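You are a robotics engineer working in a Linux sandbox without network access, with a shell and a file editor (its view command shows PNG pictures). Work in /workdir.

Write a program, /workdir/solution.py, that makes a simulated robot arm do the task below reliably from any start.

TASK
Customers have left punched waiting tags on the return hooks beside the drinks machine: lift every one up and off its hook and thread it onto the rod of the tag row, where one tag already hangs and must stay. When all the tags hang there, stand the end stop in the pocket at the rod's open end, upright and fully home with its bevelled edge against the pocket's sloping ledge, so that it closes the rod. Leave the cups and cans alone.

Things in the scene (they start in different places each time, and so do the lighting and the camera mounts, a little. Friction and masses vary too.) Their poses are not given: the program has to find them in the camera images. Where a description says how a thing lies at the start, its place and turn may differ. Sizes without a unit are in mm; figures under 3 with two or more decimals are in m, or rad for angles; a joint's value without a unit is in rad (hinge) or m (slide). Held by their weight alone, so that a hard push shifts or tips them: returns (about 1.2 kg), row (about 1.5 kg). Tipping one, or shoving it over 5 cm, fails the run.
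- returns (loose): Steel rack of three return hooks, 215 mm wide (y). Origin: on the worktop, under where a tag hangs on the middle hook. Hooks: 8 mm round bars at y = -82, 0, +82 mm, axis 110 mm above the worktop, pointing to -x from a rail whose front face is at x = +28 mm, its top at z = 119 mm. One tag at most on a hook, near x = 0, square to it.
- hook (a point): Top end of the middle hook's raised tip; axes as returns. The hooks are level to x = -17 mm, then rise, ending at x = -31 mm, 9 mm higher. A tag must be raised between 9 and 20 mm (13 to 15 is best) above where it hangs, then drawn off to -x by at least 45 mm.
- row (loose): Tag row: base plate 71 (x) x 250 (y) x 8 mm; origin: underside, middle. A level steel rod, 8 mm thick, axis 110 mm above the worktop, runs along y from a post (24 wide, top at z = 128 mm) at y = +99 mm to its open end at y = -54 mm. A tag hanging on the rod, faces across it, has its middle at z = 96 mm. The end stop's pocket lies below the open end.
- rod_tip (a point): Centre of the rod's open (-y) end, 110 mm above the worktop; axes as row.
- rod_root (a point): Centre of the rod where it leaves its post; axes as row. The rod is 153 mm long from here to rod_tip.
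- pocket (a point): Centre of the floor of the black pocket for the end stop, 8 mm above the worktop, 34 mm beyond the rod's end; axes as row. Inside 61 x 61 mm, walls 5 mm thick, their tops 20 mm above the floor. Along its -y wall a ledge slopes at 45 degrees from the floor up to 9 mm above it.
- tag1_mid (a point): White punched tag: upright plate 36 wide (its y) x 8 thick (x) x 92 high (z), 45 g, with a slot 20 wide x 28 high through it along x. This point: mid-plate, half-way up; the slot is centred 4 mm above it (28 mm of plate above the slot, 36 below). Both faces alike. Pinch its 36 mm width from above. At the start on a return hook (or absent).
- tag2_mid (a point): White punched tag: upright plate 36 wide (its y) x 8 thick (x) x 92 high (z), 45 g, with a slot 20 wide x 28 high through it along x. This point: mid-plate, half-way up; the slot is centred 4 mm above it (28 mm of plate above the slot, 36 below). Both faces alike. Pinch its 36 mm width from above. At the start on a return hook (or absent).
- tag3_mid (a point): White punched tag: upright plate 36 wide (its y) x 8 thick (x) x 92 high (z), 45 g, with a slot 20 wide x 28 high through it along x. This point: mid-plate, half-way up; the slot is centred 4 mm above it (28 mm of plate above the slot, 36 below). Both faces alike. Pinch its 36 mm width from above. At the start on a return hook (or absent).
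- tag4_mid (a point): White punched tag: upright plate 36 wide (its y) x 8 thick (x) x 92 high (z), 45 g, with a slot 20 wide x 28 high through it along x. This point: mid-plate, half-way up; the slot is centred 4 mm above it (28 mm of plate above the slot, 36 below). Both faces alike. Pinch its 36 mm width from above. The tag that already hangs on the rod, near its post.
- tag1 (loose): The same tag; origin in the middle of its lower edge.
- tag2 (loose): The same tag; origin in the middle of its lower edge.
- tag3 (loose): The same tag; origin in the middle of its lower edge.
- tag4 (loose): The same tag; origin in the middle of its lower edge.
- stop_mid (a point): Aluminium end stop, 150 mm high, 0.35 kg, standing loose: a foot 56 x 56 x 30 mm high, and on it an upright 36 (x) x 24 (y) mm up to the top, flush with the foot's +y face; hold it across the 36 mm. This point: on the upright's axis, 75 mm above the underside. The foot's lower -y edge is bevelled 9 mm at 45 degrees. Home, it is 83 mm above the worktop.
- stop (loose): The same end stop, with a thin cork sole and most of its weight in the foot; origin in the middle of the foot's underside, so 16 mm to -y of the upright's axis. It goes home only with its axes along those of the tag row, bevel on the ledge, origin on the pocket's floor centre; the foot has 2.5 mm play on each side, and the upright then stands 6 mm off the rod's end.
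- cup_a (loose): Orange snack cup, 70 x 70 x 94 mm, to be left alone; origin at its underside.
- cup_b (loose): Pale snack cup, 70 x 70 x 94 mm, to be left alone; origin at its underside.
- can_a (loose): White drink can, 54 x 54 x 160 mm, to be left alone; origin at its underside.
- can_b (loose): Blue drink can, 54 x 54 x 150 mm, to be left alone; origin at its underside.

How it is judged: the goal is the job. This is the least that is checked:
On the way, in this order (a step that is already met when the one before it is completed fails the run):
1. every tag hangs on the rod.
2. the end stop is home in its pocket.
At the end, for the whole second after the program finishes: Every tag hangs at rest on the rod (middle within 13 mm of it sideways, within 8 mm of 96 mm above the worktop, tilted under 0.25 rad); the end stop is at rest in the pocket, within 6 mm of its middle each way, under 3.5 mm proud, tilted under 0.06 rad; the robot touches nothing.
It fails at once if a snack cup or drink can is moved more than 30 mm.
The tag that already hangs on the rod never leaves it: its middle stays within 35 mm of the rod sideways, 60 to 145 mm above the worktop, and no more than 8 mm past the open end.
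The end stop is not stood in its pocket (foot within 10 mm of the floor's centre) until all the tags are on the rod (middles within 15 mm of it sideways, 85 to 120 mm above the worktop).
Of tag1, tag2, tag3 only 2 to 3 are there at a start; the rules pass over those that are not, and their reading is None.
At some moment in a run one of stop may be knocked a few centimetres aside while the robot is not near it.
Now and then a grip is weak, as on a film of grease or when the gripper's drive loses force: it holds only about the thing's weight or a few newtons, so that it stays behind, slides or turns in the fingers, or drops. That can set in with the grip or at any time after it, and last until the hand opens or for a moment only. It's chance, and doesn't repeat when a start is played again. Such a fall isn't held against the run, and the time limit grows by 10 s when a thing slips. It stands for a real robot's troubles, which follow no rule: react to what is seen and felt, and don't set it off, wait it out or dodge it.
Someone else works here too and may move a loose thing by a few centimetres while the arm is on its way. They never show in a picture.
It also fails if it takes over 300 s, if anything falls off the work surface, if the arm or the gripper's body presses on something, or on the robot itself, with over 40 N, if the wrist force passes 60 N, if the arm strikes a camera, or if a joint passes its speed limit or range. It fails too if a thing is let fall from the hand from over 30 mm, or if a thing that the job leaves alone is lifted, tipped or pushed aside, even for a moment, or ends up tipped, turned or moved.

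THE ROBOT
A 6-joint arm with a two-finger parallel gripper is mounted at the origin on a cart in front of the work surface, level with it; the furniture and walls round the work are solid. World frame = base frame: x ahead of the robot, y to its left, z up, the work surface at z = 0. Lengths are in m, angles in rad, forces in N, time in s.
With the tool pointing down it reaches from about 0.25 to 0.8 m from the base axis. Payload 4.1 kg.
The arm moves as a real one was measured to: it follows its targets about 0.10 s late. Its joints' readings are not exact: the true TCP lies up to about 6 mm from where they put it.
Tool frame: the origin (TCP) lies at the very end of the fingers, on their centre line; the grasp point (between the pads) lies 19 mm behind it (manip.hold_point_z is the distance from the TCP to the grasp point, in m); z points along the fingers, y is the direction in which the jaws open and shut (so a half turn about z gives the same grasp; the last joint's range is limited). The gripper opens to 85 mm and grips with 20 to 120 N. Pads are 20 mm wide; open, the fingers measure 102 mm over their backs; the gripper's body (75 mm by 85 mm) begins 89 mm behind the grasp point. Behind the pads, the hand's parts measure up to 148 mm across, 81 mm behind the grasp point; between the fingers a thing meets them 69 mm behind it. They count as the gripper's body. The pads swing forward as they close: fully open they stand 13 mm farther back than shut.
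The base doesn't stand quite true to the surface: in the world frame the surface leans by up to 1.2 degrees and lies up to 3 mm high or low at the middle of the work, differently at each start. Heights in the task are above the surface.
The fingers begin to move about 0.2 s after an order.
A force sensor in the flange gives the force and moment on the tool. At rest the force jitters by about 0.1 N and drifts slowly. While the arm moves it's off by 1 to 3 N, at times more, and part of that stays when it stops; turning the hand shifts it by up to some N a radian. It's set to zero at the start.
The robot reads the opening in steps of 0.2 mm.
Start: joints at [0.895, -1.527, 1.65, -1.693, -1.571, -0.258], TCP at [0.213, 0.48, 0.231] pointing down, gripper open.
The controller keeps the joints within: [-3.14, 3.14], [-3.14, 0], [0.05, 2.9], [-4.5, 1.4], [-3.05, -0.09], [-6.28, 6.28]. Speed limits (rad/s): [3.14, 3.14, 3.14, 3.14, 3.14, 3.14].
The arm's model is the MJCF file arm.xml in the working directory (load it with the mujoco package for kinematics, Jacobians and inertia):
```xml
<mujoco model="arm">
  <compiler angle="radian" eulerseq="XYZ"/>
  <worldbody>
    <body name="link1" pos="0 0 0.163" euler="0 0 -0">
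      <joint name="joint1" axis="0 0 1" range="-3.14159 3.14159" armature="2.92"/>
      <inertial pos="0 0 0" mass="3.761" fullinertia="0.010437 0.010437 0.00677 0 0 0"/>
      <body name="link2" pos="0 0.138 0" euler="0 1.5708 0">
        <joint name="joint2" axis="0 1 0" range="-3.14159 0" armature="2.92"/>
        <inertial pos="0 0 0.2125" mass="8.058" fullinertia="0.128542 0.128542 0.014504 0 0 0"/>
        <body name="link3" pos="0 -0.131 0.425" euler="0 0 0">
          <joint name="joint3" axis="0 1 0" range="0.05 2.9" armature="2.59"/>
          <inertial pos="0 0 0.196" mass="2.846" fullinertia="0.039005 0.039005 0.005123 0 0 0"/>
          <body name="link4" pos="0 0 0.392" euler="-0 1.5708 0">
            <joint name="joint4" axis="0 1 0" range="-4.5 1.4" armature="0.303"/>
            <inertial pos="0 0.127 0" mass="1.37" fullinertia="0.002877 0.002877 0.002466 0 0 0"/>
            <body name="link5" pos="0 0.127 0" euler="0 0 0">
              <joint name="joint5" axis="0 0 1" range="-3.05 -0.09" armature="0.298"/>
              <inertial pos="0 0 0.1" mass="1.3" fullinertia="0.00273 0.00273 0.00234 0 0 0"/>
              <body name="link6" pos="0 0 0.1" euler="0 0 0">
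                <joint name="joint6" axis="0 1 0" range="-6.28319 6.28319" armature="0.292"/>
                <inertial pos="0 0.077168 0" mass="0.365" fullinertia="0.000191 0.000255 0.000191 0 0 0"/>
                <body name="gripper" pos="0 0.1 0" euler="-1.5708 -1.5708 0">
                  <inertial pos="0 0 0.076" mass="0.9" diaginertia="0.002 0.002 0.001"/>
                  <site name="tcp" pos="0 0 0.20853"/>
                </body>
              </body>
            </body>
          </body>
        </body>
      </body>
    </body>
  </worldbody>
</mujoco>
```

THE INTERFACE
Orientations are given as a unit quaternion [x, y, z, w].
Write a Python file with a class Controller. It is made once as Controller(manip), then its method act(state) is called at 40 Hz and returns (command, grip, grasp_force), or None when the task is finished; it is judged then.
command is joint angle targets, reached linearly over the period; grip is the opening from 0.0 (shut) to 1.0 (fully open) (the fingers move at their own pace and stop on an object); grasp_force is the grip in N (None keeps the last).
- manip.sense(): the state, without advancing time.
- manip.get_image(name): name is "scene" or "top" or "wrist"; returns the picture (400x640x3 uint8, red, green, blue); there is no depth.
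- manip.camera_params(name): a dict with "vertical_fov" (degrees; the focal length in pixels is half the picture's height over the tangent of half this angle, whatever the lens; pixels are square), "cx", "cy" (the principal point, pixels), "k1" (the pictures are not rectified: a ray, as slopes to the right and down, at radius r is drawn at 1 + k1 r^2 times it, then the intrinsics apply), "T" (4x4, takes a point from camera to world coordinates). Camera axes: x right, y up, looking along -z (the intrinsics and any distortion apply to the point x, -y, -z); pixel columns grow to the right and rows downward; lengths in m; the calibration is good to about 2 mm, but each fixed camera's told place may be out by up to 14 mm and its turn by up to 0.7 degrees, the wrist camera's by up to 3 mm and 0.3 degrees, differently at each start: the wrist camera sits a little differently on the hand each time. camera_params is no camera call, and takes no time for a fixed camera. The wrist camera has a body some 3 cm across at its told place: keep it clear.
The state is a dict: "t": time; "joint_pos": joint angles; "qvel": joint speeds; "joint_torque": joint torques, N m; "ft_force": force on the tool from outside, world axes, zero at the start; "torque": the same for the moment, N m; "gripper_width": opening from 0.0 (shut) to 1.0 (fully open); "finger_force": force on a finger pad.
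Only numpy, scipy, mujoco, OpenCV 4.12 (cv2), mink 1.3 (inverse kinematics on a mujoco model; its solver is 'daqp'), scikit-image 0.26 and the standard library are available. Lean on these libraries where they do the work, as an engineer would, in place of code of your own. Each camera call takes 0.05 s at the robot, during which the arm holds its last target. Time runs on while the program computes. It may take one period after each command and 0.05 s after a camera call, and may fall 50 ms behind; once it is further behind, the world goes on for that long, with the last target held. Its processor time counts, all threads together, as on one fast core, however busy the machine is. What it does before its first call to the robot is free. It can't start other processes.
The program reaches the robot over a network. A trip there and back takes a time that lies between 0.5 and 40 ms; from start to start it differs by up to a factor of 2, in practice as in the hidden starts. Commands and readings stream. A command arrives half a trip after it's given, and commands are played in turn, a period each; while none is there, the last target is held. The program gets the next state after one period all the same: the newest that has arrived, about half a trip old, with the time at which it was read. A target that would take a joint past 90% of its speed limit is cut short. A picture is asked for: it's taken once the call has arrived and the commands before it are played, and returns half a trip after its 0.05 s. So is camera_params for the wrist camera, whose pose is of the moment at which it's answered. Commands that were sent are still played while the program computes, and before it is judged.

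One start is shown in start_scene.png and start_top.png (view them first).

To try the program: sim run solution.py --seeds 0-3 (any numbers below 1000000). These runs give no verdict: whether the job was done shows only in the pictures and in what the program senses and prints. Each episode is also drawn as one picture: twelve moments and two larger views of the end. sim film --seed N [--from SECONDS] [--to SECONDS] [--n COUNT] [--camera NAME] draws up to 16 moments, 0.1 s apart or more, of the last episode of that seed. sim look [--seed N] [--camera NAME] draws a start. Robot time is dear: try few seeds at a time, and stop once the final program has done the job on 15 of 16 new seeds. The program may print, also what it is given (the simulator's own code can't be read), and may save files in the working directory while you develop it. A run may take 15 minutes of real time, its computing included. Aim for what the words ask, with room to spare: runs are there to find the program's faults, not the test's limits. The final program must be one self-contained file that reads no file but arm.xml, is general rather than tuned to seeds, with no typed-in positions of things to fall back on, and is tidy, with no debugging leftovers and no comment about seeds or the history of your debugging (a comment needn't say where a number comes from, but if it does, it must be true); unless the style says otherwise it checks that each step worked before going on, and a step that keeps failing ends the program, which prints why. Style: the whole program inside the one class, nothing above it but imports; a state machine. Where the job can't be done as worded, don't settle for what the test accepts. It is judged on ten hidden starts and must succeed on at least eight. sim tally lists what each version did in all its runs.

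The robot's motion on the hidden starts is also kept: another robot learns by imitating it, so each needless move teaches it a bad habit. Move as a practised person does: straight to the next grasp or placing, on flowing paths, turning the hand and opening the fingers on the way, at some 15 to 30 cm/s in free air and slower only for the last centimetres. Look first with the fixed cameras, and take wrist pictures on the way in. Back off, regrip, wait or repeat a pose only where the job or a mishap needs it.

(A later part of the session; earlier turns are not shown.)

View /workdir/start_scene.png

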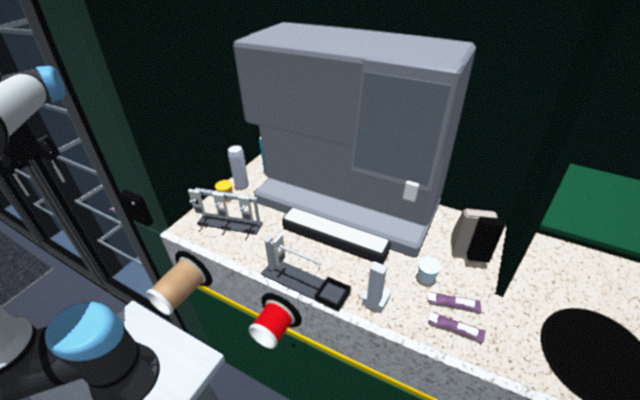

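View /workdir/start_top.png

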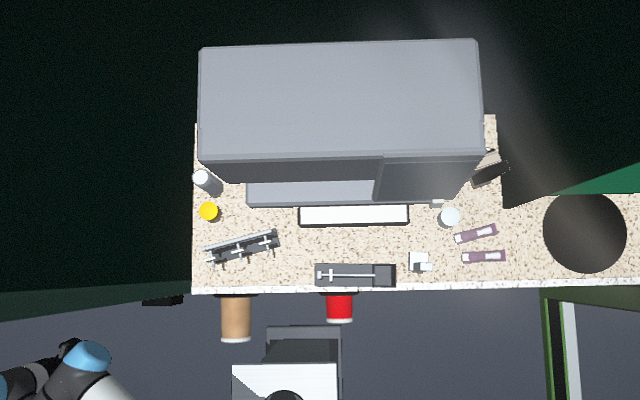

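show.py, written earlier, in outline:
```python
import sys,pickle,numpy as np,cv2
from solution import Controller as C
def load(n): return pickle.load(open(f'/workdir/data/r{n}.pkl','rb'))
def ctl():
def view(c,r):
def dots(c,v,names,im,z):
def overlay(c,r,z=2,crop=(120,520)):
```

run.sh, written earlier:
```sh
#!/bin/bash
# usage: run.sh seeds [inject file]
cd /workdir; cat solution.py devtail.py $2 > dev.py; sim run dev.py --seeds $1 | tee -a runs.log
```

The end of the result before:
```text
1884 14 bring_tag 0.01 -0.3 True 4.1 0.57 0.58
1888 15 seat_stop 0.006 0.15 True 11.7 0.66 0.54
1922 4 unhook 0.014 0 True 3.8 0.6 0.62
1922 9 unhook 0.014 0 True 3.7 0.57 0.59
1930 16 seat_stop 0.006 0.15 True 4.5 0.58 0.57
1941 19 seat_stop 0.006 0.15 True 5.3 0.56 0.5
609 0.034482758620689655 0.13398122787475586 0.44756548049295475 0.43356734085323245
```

```bash
cd /workdir; ./run.sh 10-15 | grep -v drawn
```

```text
seed 10: ran (26.42 s, 0.57 s of it while the program computed)
  peaks (forces smoothed over 0.04 s; joint_speed as a share of its limit): {'wrist_N': 9.3, 'joint_speed': 0.77}
  printed:
    Done at 24.9 s: 2 tags threaded and the stop is home.
    saved /workdir/data/r2384.pkl
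seed 11: ran (27.28 s, 0.52 s of it while the program computed)
  peaks (forces smoothed over 0.04 s; joint_speed as a share of its limit): {'wrist_N': 13.73, 'joint_speed': 0.77}
  printed:
    Done at 25.7 s: 2 tags threaded and the stop is home.
    saved /workdir/data/r2388.pkl
seed 12: ran (38.13 s, 0.68 s of it while the program computed)
  peaks (forces smoothed over 0.04 s; joint_speed as a share of its limit): {'wrist_N': 13.94, 'joint_speed': 0.73}; upsets: ['stop knocked at 12.0 s']
  printed:
    Done at 36.6 s: 3 tags threaded and the stop is home.
    saved /workdir/data/r2386.pkl
seed 13: ran (30.44 s, 0.62 s of it while the program computed)
  peaks (forces smoothed over 0.04 s; joint_speed as a share of its limit): {'wrist_N': 14.3, 'joint_speed': 0.74}; upsets: ['stop was moved 32 mm at 3.5 s']
  printed:
    Done at 28.9 s: 2 tags threaded and the stop is home.
    saved /workdir/data/r2385.pkl
seed 14: ran (27.62 s, 0.64 s of it while the program computed)
  peaks (forces smoothed over 0.04 s; joint_speed as a share of its limit): {'wrist_N': 12.94, 'joint_speed': 0.71}
  printed:
    Done at 26.1 s: 2 tags threaded and the stop is home.
    saved /workdir/data/r2428.pkl
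seed 15: ran (27.26 s, 0.54 s of it while the program computed)
  peaks (forces smoothed over 0.04 s; joint_speed as a share of its limit): {'wrist_N': 14.71, 'joint_speed': 0.71}
  printed:
    Done at 25.7 s: 2 tags threaded and the stop is home.
    saved /workdir/data/r2436.pkl
6 run
```

```bash
cd /workdir; cat > inj_drop.py <<'E'

def _inject(s, st, out):
    """Development only: open the fingers for a moment on each tag's first carry."""
    if not hasattr(s, 'plan'): s.plan = {}; s.until = 0; s.rng = np.random.default_rng(os.getpid())
    if s.name == 'bring_tag' and s.held and s.held not in s.plan: s.plan[s.held] = st['t'] + s.rng.uniform(0.45, 1.8)
    if s.held and st['t'] > s.plan.get(s.held, 1e9):
        s.plan[s.held] = 1e9; s.until = st['t'] + 0.25; s.say('INJECT'); print('inject', st['t'])
    return (out[0], 0.47, out[2]) if st['t'] < s.until else out
Controller.inject = _inject
E
./run.sh 20-23 inj_drop.py | grep -v drawn
```

```text
seed 20: ran (3.48 s, 1.4 s of it while the program computed)
  peaks (forces smoothed over 0.04 s; joint_speed as a share of its limit): {'wrist_N': 0.02, 'joint_speed': 0.0}
  printed:
    0.0 s, survey: the row, the rack and the stop were not all found
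    0.5 s, survey: the row, the rack and the stop were not all found
    0.9 s, survey: the row, the rack and the stop were not all found
    1.3 s, survey: the row, the rack and the stop were not all found
    Giving up after 5 times, survey: the row, the rack and the stop were not all found
    saved /workdir/data/r2514.pkl
seed 21: ran (54.5 s, 11.89 s of it while the program computed)
  peaks (forces smoothed over 0.04 s; joint_speed as a share of its limit): {'wrist_N': 2.07, 'joint_speed': 0.76}; upsets: ['stop knocked at 38.7 s']
  printed:
    inject 5.6583
    6.6 s, middle tag: it fell from the fingers
    16.0 s, middle tag: the fingers did not close on it
    24.9 s, middle tag: the fingers did not close on it
    34.2 s, middle tag: the fingers did not close on it
    43.4 s, middle tag: the fingers did not close on it
    Giving up after 5 times, middle tag: the fingers did not close on it
    saved /workdir/data/r2513.pkl
seed 22: ran (32.81 s, 12.28 s of it while the program computed)
  peaks (forces smoothed over 0.04 s; joint_speed as a share of its limit): {'wrist_N': 2.04, 'joint_speed': 0.73}
  printed:
    inject 7.0917
    7.7 s, middle tag: it cannot be made out in the fingers
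    8.0 s, middle tag: it fell from the fingers
    inject 14.55
    15.6 s, right tag: it fell from the fingers
    17.0 s, right tag: there is no room to grasp it
    20.4 s, right tag: there is no room to grasp it
    23.6 s, right tag: there is no room to grasp it
    26.3 s, right tag: there is no room to grasp it
    Giving up after 5 times, right tag: there is no room to grasp it
    saved /workdir/data/r2512.pkl
seed 23: ran (65.6 s, 12.47 s of it while the program computed)
  peaks (forces smoothed over 0.04 s; joint_speed as a share of its limit): {'wrist_N': 1.98, 'joint_speed': 0.75}; upsets: ['stop was moved 27 mm at 9.7 s', 'stop knocked at 40.8 s']
  printed:
    4.9 s, middle tag: it is slipping on the hook
    inject 9.3083
    10.1 s, middle tag: it fell from the fingers
    20.1 s, middle tag: the fingers did not close on it
    29.3 s, middle tag: the fingers did not close on it
    40.2 s, middle tag: the fingers did not close on it
    53.0 s, middle tag: the fingers did not close on it
    Giving up after 5 times, middle tag: the fingers did not close on it
    saved /workdir/data/r2516.pkl
4 run
```

```bash
cd /workdir; python3 show.py 2514 | head -5; for r in 2513 2512 2516; do echo == $r; python3 show.py $r | awk '/INJECT/{f=1} f' | head -42; done; python3 - <<'E'
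from show import *
c=ctl(); out=[overlay(c,load(2514)['views'][0],1.6,(150,550))]
for n in (2513,2512,2516):
    V=[v for v in load(n)['views'] if v['state'] in('find_tag','pick_up')]
    out+=[overlay(c,v,1.6,(120,520)) for v in V[:3 if n!=2512 else 2]]
sheet(out,3,'a0.png')
E
```

View /workdir/a0.png

```text
0.02 >> survey None
0.04    v0 row score 0.60 world [439.4 58.9 0.1] [11.3 -0.1 0.0] 68 ms
0.04    v0 returns score 0.29 world [410.9 34.8 -0.0] [15.7 -0.0 0.0] 52 ms
0.04    v0 stop score 0.61 world [446.4 -157.3 0.0] [-94.1 -0.0 -0.0] 84 ms
0.04 >> survey None
== 2513
5.66 INJECT
6.23 >> lost_hold middle tag
6.63 >> find_tag middle tag
7.82    v5 returns score 0.60 world [480.9 137.2 2.9] [-16.6 0.0 -0.6] 55 ms
7.82    v5 middle tag score 0.21 row [-2.0 -20.1 96.0] [-89.5 -0.0 -0.1] 16 ms
7.82    v5 left tag score 0.10 row [4.6 455.8 95.4] [-5.7 -0.3 0.1] 8 ms
7.82    v5 middle tag score 0.15 row [-5.3 375.9 95.5] [-7.3 0.9 -0.3] 8 ms
7.82    v5 right tag score 0.41 row [-31.3 293.8 95.6] [-6.9 0.3 0.1] 12 ms
7.82    v5 middle tag score 0.71 row [-133.0 332.4 51.1] [9.8 5.0 -3.4] 2992 ms
7.82 >> pick_up middle tag
11.38    v6 middle tag score 0.25 row [-143.3 326.5 45.7] [9.3 3.8 -6.0] 20 ms
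12.12    v7 middle tag score 0.20 row [-141.3 329.7 57.0] [8.3 5.1 -7.3] 16 ms
16.02 >> find_tag middle tag
17.38    v8 returns score 0.64 world [482.5 136.1 1.1] [-16.6 -0.3 -1.1] 44 ms
17.38    v8 middle tag score 0.00 row [-0.0 -52.0 96.0] [-90.0 0.0 0.0] 4 ms
17.38    v8 middle tag score 0.16 row [-0.7 370.9 93.8] [-6.2 -0.5 -0.4] 12 ms
17.38    v8 middle tag score 0.83 row [-154.8 292.9 50.6] [8.9 1.0 4.1] 2493 ms
17.38 >> pick_up middle tag
20.25    v9 middle tag score 0.23 row [-151.7 302.5 50.0] [10.1 0.7 3.4] 20 ms
21.00    v10 middle tag score 0.22 row [-154.7 301.0 49.7] [10.4 -0.7 4.8] 12 ms
24.90 >> find_tag middle tag
26.41    v11 returns score 0.61 world [482.1 136.3 1.3] [-16.6 -0.4 -1.0] 48 ms
26.41    v11 middle tag score 0.04 row [-4.0 45.5 96.0] [-90.0 0.0 0.1] 16 ms
26.41    v11 middle tag score 0.10 row [-21.1 376.7 93.9] [-7.0 0.0 -0.5] 6 ms
26.41    v11 right tag score 0.53 row [-30.7 293.3 94.6] [-6.8 0.4 0.1] 5 ms
26.41    v11 middle tag score 0.75 row [-154.2 278.1 52.0] [9.2 1.8 -0.5] 2649 ms
26.41 >> pick_up middle tag
29.53    v12 middle tag score 0.24 row [-164.6 284.8 42.3] [8.4 -0.8 2.6] 12 ms
30.29    v13 middle tag score 0.20 row [-159.4 279.3 44.6] [10.4 -1.0 1.3] 12 ms
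34.19 >> find_tag middle tag
35.70    v14 returns score 0.63 world [481.9 136.5 1.9] [-16.5 -0.5 -0.8] 40 ms
35.70    v14 middle tag score 0.07 row [0.7 48.8 96.0] [-90.3 -0.1 -0.2] 12 ms
35.70    v14 middle tag score 0.01 row [-32.4 376.8 94.5] [-7.0 -0.4 -0.1] 4 ms
35.70    v14 right tag score 0.54 row [-30.9 293.6 94.7] [-6.9 0.4 -0.2] 4 ms
35.70    v14 middle tag score 0.73 row [-152.4 278.5 50.9] [13.4 -0.4 -4.0] 2327 ms
35.70 >> pick_up middle tag
38.71    v15 middle tag score 0.22 row [-159.8 285.4 44.8] [11.2 -0.8 -1.6] 16 ms
39.46    v16 middle tag score 0.22 row [-162.5 283.2 42.4] [10.6 -0.8 -4.0] 12 ms
43.36 >> find_tag middle tag
44.86    v17 returns score 0.62 world [481.6 136.5 2.2] [-16.6 -0.4 -0.8] 44 ms
44.86    v17 middle tag score 0.08 row [0.9 48.2 96.0] [-90.2 -0.1 -0.2] 16 ms
44.86    v17 middle tag score 0.01 row [-33.1 377.0 94.8] [-7.1 -0.2 -0.1] 4 ms
== 2512
7.09 INJECT
7.74    v5 row score 0.68 world [513.2 114.1 -5.0] [7.5 0.5 -0.5] 54 ms
7.74    v5 middle tag score 0.13 hand [1.0 3.0 -4.1] [180.0 0.7 -0.1] 4 ms
7.74    v5 middle tag score 0.22 hand [3.1 -0.7 -29.8] [179.4 4.0 -0.1] 34 ms
7.74    v5 middle tag score 0.23 hand [6.5 2.8 -15.0] [178.8 5.7 0.1] 113 ms
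7.74 >> bring_tag middle tag
7.94 >> lost_hold middle tag
8.02 >> find_tag middle tag
9.48    v6 row score 0.68 world [512.2 113.6 -3.8] [7.5 0.7 -1.0] 44 ms
9.48    v6 middle tag score 0.16 row [4.8 -51.2 96.0] [-91.2 0.2 0.2] 24 ms
9.48    v6 left tag score 0.38 row [-108.2 -223.0 92.8] [-1.2 -3.7 0.8] 8 ms
9.48    v6 middle tag score 0.38 row [-109.4 -301.2 92.0] [-0.5 -2.8 0.7] 4 ms
9.48 >> reach_tag middle tag
10.90    v7 returns score 0.58 world [462.0 -198.3 -0.9] [6.7 -0.0 -0.5] 48 ms
10.90    v7 left tag score 0.08 returns [17.7 83.9 96.0] [-0.1 0.0 -0.1] 12 ms
10.90    v7 middle tag score 0.12 returns [18.2 2.1 96.1] [-0.2 0.5 0.2] 4 ms
10.90    v7 right tag score 0.65 returns [-3.6 -82.4 96.0] [-0.2 0.0 -0.5] 8 ms
10.90 >> reach_tag right tag
11.73    v8 returns score 0.64 world [461.5 -198.1 0.0] [6.6 -0.0 -0.6] 49 ms
11.73    v8 left tag score 0.26 returns [15.9 84.4 96.1] [0.3 0.1 0.1] 11 ms
11.73    v8 middle tag score 0.08 returns [15.3 -3.3 96.0] [0.3 1.8 0.2] 12 ms
11.73    v8 right tag score 0.62 returns [-3.2 -82.1 95.8] [-0.4 -0.0 0.0] 8 ms
11.73 >> grasp right tag
12.80 >> unhook right tag
13.25    v9 right tag score 0.60 hand [-0.3 0.0 -4.1] [179.9 -0.1 -0.1] 4 ms
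13.25    v9 right tag score 0.60 hand [-1.1 -0.1 -5.9] [-179.9 0.3 -0.1] 28 ms
13.68 >> bring_tag right tag
14.55 INJECT
15.15 >> lost_hold right tag
15.55 >> find_tag right tag
16.98    v10 row score 0.70 world [511.9 114.9 -5.5] [7.5 0.9 -0.9] 44 ms
16.98    v10 returns score 0.77 world [461.8 -199.3 0.7] [6.7 -0.1 -0.6] 44 ms
16.98    v10 right tag score 0.12 row [-5.6 39.0 96.0] [-90.5 -0.2 -0.4] 24 ms
16.98    v10 left tag score 0.23 row [-100.7 -226.0 96.1] [-2.1 -1.2 -0.1] 4 ms
16.98    v10 middle tag score 0.10 row [-76.5 -307.3 95.9] [0.2 -1.5 -0.4] 8 ms
16.98    v10 right tag score 0.12 row [-110.1 -391.3 95.1] [-0.2 0.1 0.3] 4 ms
16.98    v10 right tag score 0.39 row [33.0 -115.6 50.4] [126.4 -1.4 -1.1] 2834 ms
16.98 >> pick_up right tag
16.98 >> find_tag right tag
20.43    v11 row score 0.68 world [512.1 114.2 -4.6] [7.5 0.7 -1.1] 52 ms
20.43    v11 returns score 0.76 world [462.3 -199.9 0.7] [6.6 -0.1 -0.7] 36 ms
20.43    v11 right tag score 0.25 row [3.2 -58.1 96.0] [-89.7 0.1 0.0] 20 ms
== 2516
9.31 INJECT
9.88 >> lost_hold middle tag
10.06 >> find_tag middle tag
11.66    v7 row score 0.76 world [452.2 -93.6 1.9] [-6.6 -0.5 -1.3] 44 ms
11.66    v7 stop score 0.50 world [443.5 -271.8 1.3] [99.1 0.8 -0.5] 28 ms
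11.66    v7 middle tag score 0.18 row [-1.3 -56.2 95.9] [-89.9 0.2 0.1] 28 ms
11.66    v7 middle tag score 0.00 row [66.7 264.7 100.6] [-21.0 -0.9 0.6] 0 ms
11.66    v7 middle tag score 0.51 row [-74.6 -141.0 47.7] [4.3 7.7 4.9] 3125 ms
11.66 >> pick_up middle tag
15.47    v8 middle tag score 0.21 row [-78.9 -136.6 56.3] [5.9 5.9 2.3] 12 ms
16.23    v9 middle tag score 0.18 row [-83.9 -136.4 47.6] [5.6 8.8 3.1] 16 ms
20.13 >> find_tag middle tag
21.52    v10 row score 0.64 world [452.7 -92.8 0.4] [-6.8 -0.4 -1.2] 54 ms
21.52    v10 stop score 0.56 world [444.1 -270.4 1.1] [98.9 0.6 -0.5] 28 ms
21.52    v10 middle tag score 0.10 row [-3.7 48.5 96.1] [-89.9 -0.5 0.1] 20 ms
21.52    v10 middle tag score 0.00 row [65.3 264.2 101.9] [-20.9 -1.1 0.6] 4 ms
21.52    v10 middle tag score 0.85 row [-92.6 -189.6 46.2] [6.3 -3.1 3.9] 2481 ms
21.52 >> pick_up middle tag
24.67    v11 middle tag score 0.10 row [-100.3 -182.3 54.2] [8.5 -1.6 6.6] 16 ms
25.42    v12 middle tag score 0.10 row [-100.6 -182.3 47.8] [6.4 -3.8 1.3] 12 ms
29.32 >> find_tag middle tag
30.82    v13 row score 0.62 world [452.8 -92.7 0.5] [-6.9 -0.6 -1.1] 44 ms
30.82    v13 stop score 0.66 world [444.3 -270.0 0.3] [99.0 0.8 -0.3] 32 ms
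30.82    v13 middle tag score 0.14 row [-0.7 51.6 96.1] [-90.2 -1.1 0.9] 20 ms
30.82    v13 middle tag score 0.00 row [64.9 264.3 101.0] [-20.8 -1.0 0.5] 0 ms
30.82    v13 middle tag score 0.90 row [-87.1 -242.9 48.0] [-173.8 3.2 -2.1] 2481 ms
30.82 >> pick_up middle tag
35.52    v14 middle tag score 0.00 row [-86.0 -235.4 56.3] [-173.7 2.9 -1.9] 16 ms
36.27    v15 middle tag score 0.00 row [-95.8 -234.6 55.6] [-174.0 2.9 -1.0] 12 ms
40.17 >> find_tag middle tag
43.28    v16 stop score 0.17 world [489.6 -209.0 0.8] [98.9 0.7 -0.2] 32 ms
43.28    v16 stop score 0.52 world [381.9 -271.1 -0.2] [94.8 1.1 -0.4] 584 ms
43.28    v16 middle tag score 0.09 row [1.3 42.0 96.0] [-90.1 -0.0 -0.1] 16 ms
43.28    v16 middle tag score 0.00 row [64.9 264.3 101.0] [-20.8 -1.0 0.5] 0 ms
43.28    v16 middle tag score 0.90 row [-85.5 -258.4 47.4] [-174.2 2.4 -0.4] 2350 ms
43.28 >> pick_up middle tag
48.38    v17 middle tag score 0.00 row [-93.9 -257.5 55.2] [-174.1 2.1 -0.1] 16 ms
49.13    v18 middle tag score 0.01 row [-95.0 -249.9 55.2] [-174.2 2.0 -0.8] 11 ms
53.03 >> find_tag middle tag
56.16    v19 stop score 0.52 world [381.7 -270.9 -0.0] [95.6 1.3 -0.2] 32 ms
56.16    v19 middle tag score 0.05 row [-2.0 -21.2 96.0] [-89.8 0.1 -0.2] 20 ms
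56.16    v19 middle tag score 0.00 row [64.9 264.3 101.0] [-20.8 -1.0 0.5] 0 ms
```

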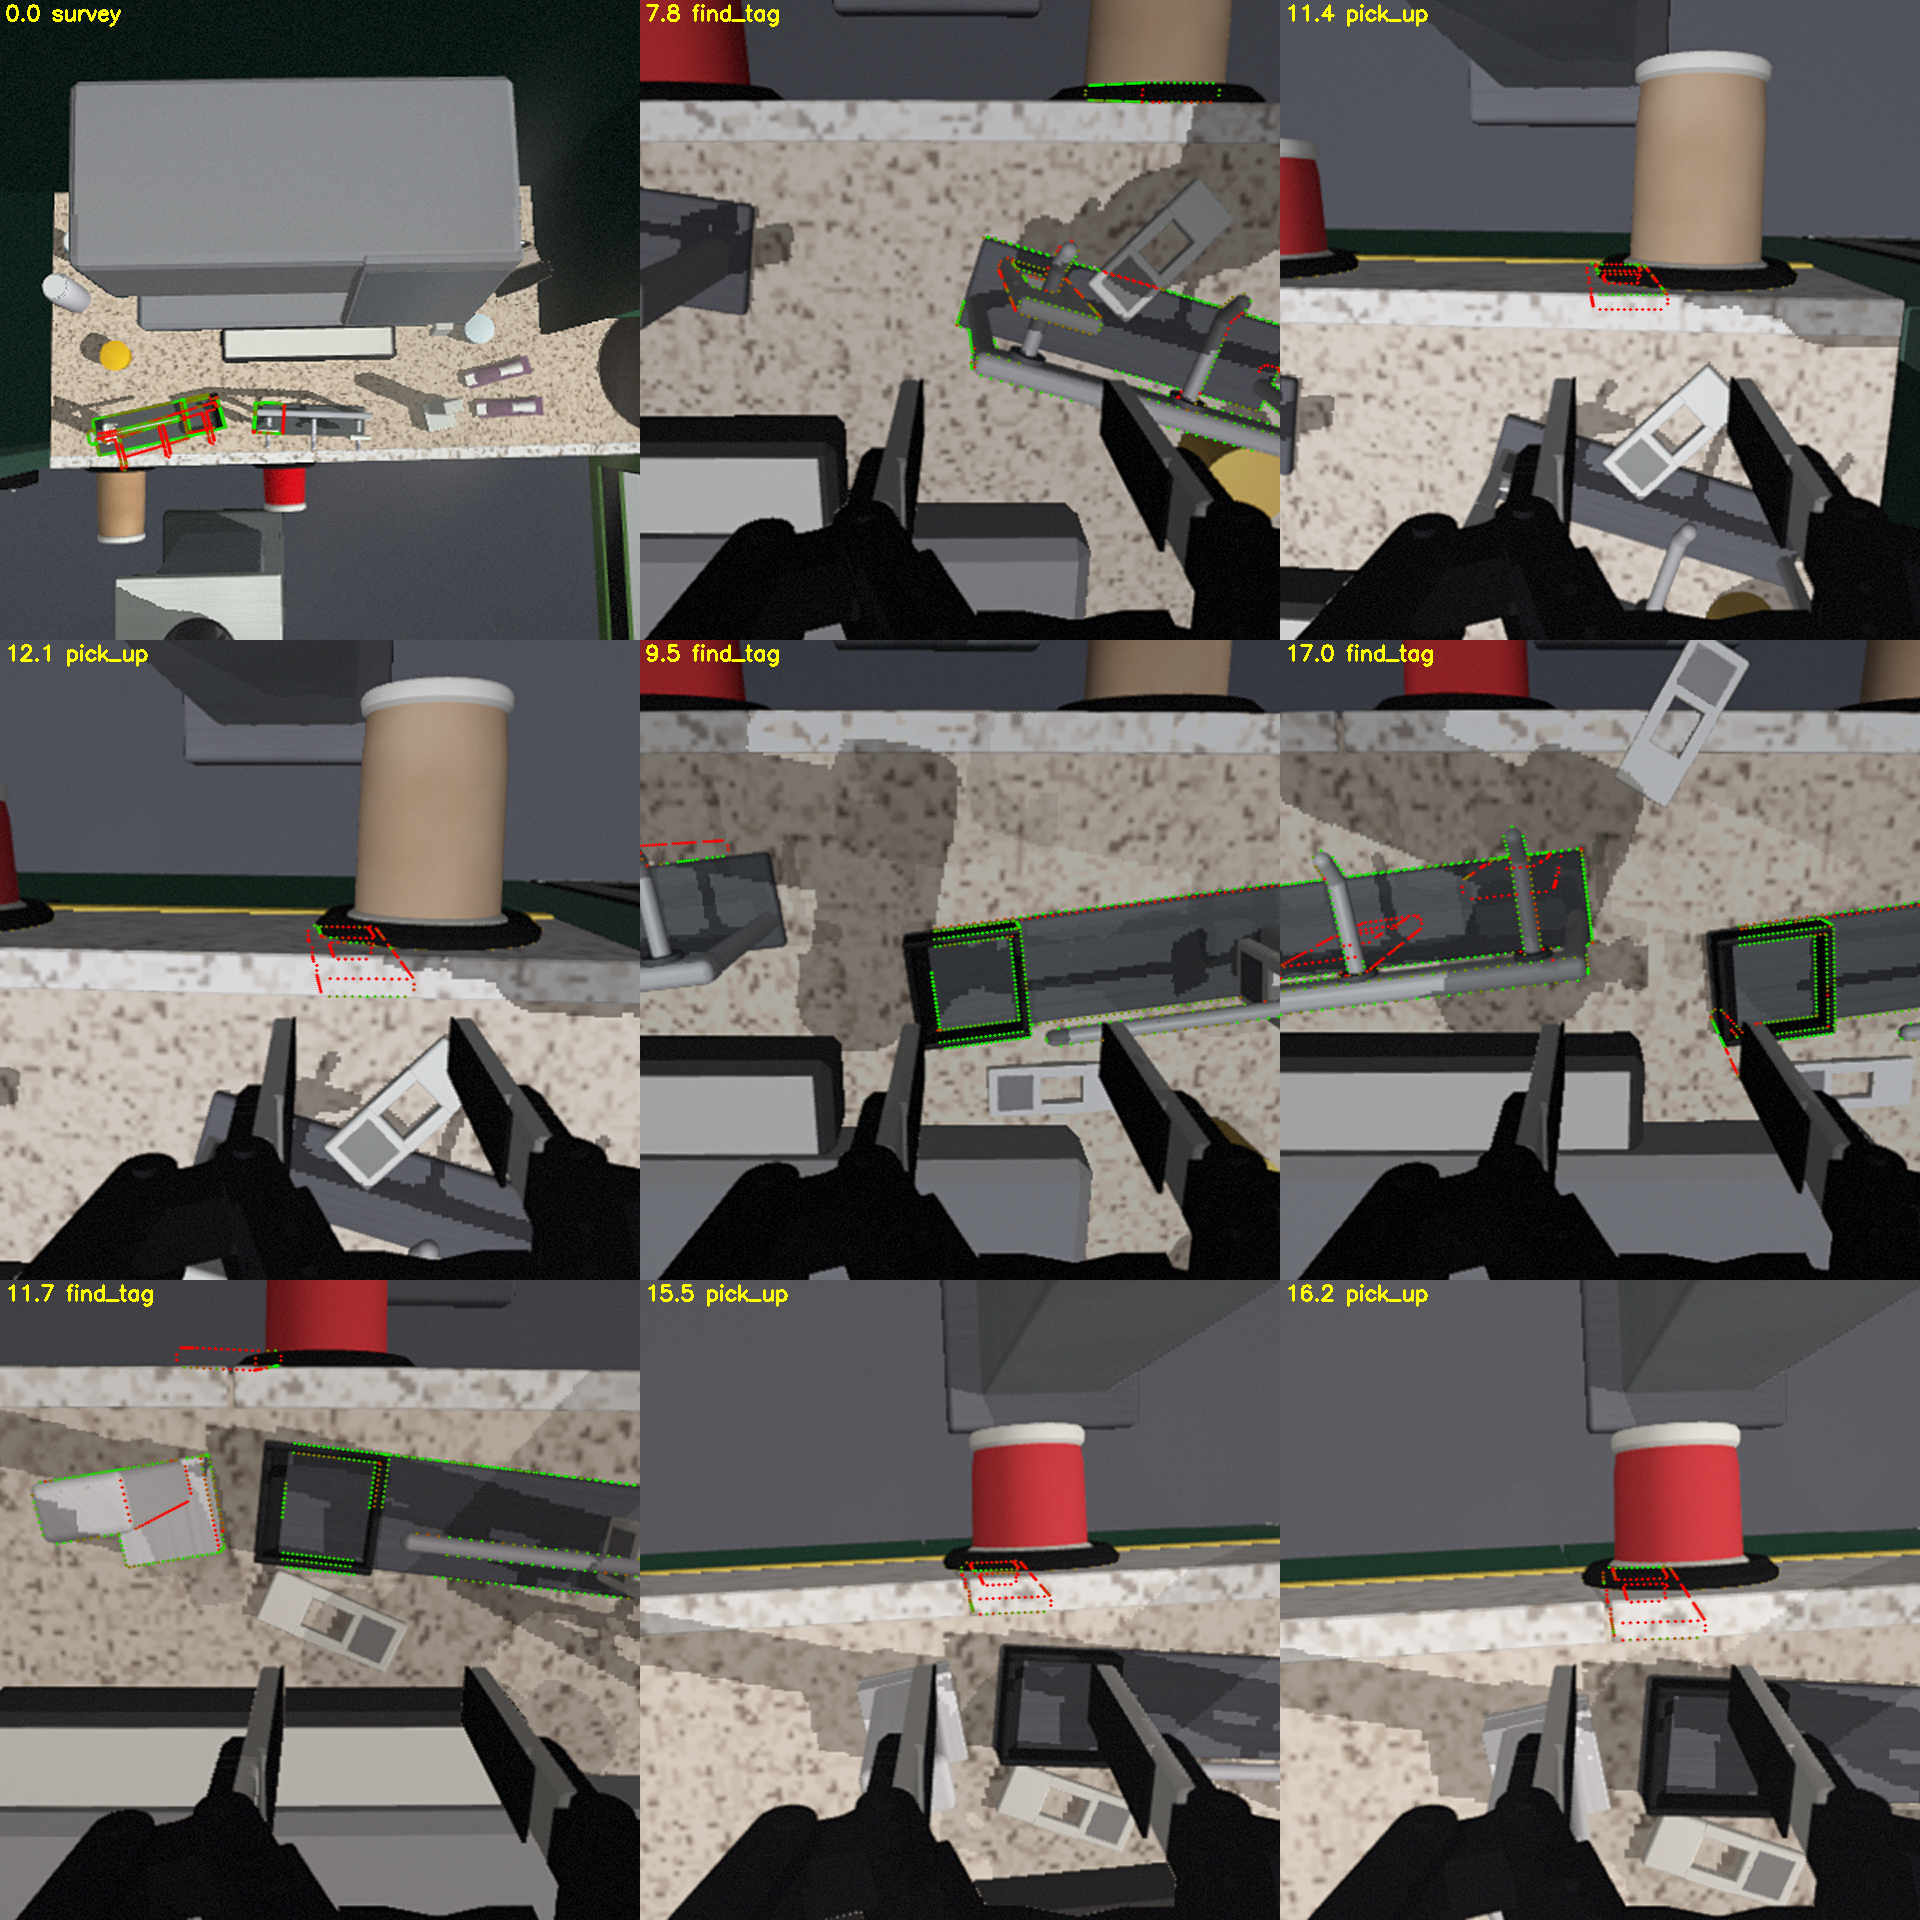

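```bash
cd /workdir; mkdir -p tops; for s in $(seq 100 179); do f=$(sim look --seed $s --camera top | awk '{print $2}'); mv $f tops/$s.png; done; cat > t9.py <<'E'
from show import *
import glob,time
c=ctl(); c.held=None; cam=pickle.load(open('data/p0_0_921.pkl','rb'))['top'][1]; out=[]; S=[]
base=c.locate
def loc(names,*a,**k):
    r=base(names,*a,**k); sc[names[0]]=r; return r
c.locate=loc
items=[('s20',load(2514)['views'][0]['im'],load(2514)['views'][0]['cam'])]+[(f[5:8],cv2.imread(f)[:,:,::-1].copy(),cam) for f in sorted(glob.glob('tops/*'))]
for name,im,cm in items:
    c.poses={}; c.riders={}; sc={}; v=c.make_view(im,cm,cm['T']); t=time.time(); ok=c.find_layout(v); t=time.time()-t
    o=cv2.resize(im[:,:,::-1],None,fx=1.1,fy=1.1)
    for n,col in (('row',(0,255,0)),('returns',(0,0,255)),('stop',(255,0,0))):
        for q in c.project(v,c.outline([n],v)[0]): o[int(min(q[1]*1.1+.5,439)),int(min(q[0]*1.1+.5,703))]=col
    o=o[205:345,190:540].copy(); cv2.putText(o,name,(2,14),0,.5,(0,255,255),1); out.append(o); S.append(list(sc.values())+[c.poses['stop'][0,3],t])
    if min(sc.values())<.52: print(name,ok,{k:round(float(x),2) for k,x in sc.items()})
sheet(out,6,'a0.png'); S=np.array(S); print(S.min(0),S.mean(0),S.max(0))
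E
python3 t9.py
```

View /workdir/a0.png

```text
s20 False {'row': 0.6, 'returns': 0.29, 'stop': 0.61}
100 True {'row': 0.54, 'returns': 0.53, 'stop': 0.51}
102 True {'row': 0.64, 'returns': 0.58, 'stop': 0.49}
103 True {'row': 0.69, 'returns': 0.63, 'stop': 0.46}
106 False {'row': 0.58, 'returns': 0.3, 'stop': 0.52}
107 True {'row': 0.56, 'returns': 0.62, 'stop': 0.44}
113 True {'row': 0.62, 'returns': 0.58, 'stop': 0.51}
114 True {'row': 0.72, 'returns': 0.65, 'stop': 0.48}
115 True {'row': 0.57, 'returns': 0.47, 'stop': 0.49}
117 False {'row': 0.32, 'returns': 0.57, 'stop': 0.57}
124 True {'row': 0.62, 'returns': 0.54, 'stop': 0.52}
132 False {'row': 0.67, 'returns': 0.27, 'stop': 0.65}
135 True {'row': 0.63, 'returns': 0.62, 'stop': 0.47}
136 True {'row': 0.62, 'returns': 0.61, 'stop': 0.47}
139 True {'row': 0.66, 'returns': 0.58, 'stop': 0.52}
143 True {'row': 0.66, 'returns': 0.65, 'stop': 0.48}
146 False {'row': 0.49, 'returns': 0.19, 'stop': 0.63}
150 True {'row': 0.7, 'returns': 0.67, 'stop': 0.48}
153 True {'row': 0.61, 'returns': 0.62, 'stop': 0.48}
156 True {'row': 0.58, 'returns': 0.54, 'stop': 0.47}
160 True {'row': 0.58, 'returns': 0.62, 'stop': 0.42}
163 True {'row': 0.56, 'returns': 0.52, 'stop': 0.52}
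164 False {'row': 0.66, 'returns': 0.32, 'stop': 0.52}
166 False {'row': 0.73, 'returns': 0.34, 'stop': 0.67}
167 True {'row': 0.57, 'returns': 0.59, 'stop': 0.48}
171 True {'row': 0.47, 'returns': 0.64, 'stop': 0.51}
173 False {'row': 0.55, 'returns': 0.27, 'stop': 0.65}
174 True {'row': 0.56, 'returns': 0.5, 'stop': 0.47}
177 False {'row': 0.44, 'returns': 0.14, 'stop': 0.62}
[0.32 0.14 0.42 0.38 0.36] [0.62 0.58 0.57 0.43 0.41] [0.75 0.76 0.72 0.6  0.46]
```

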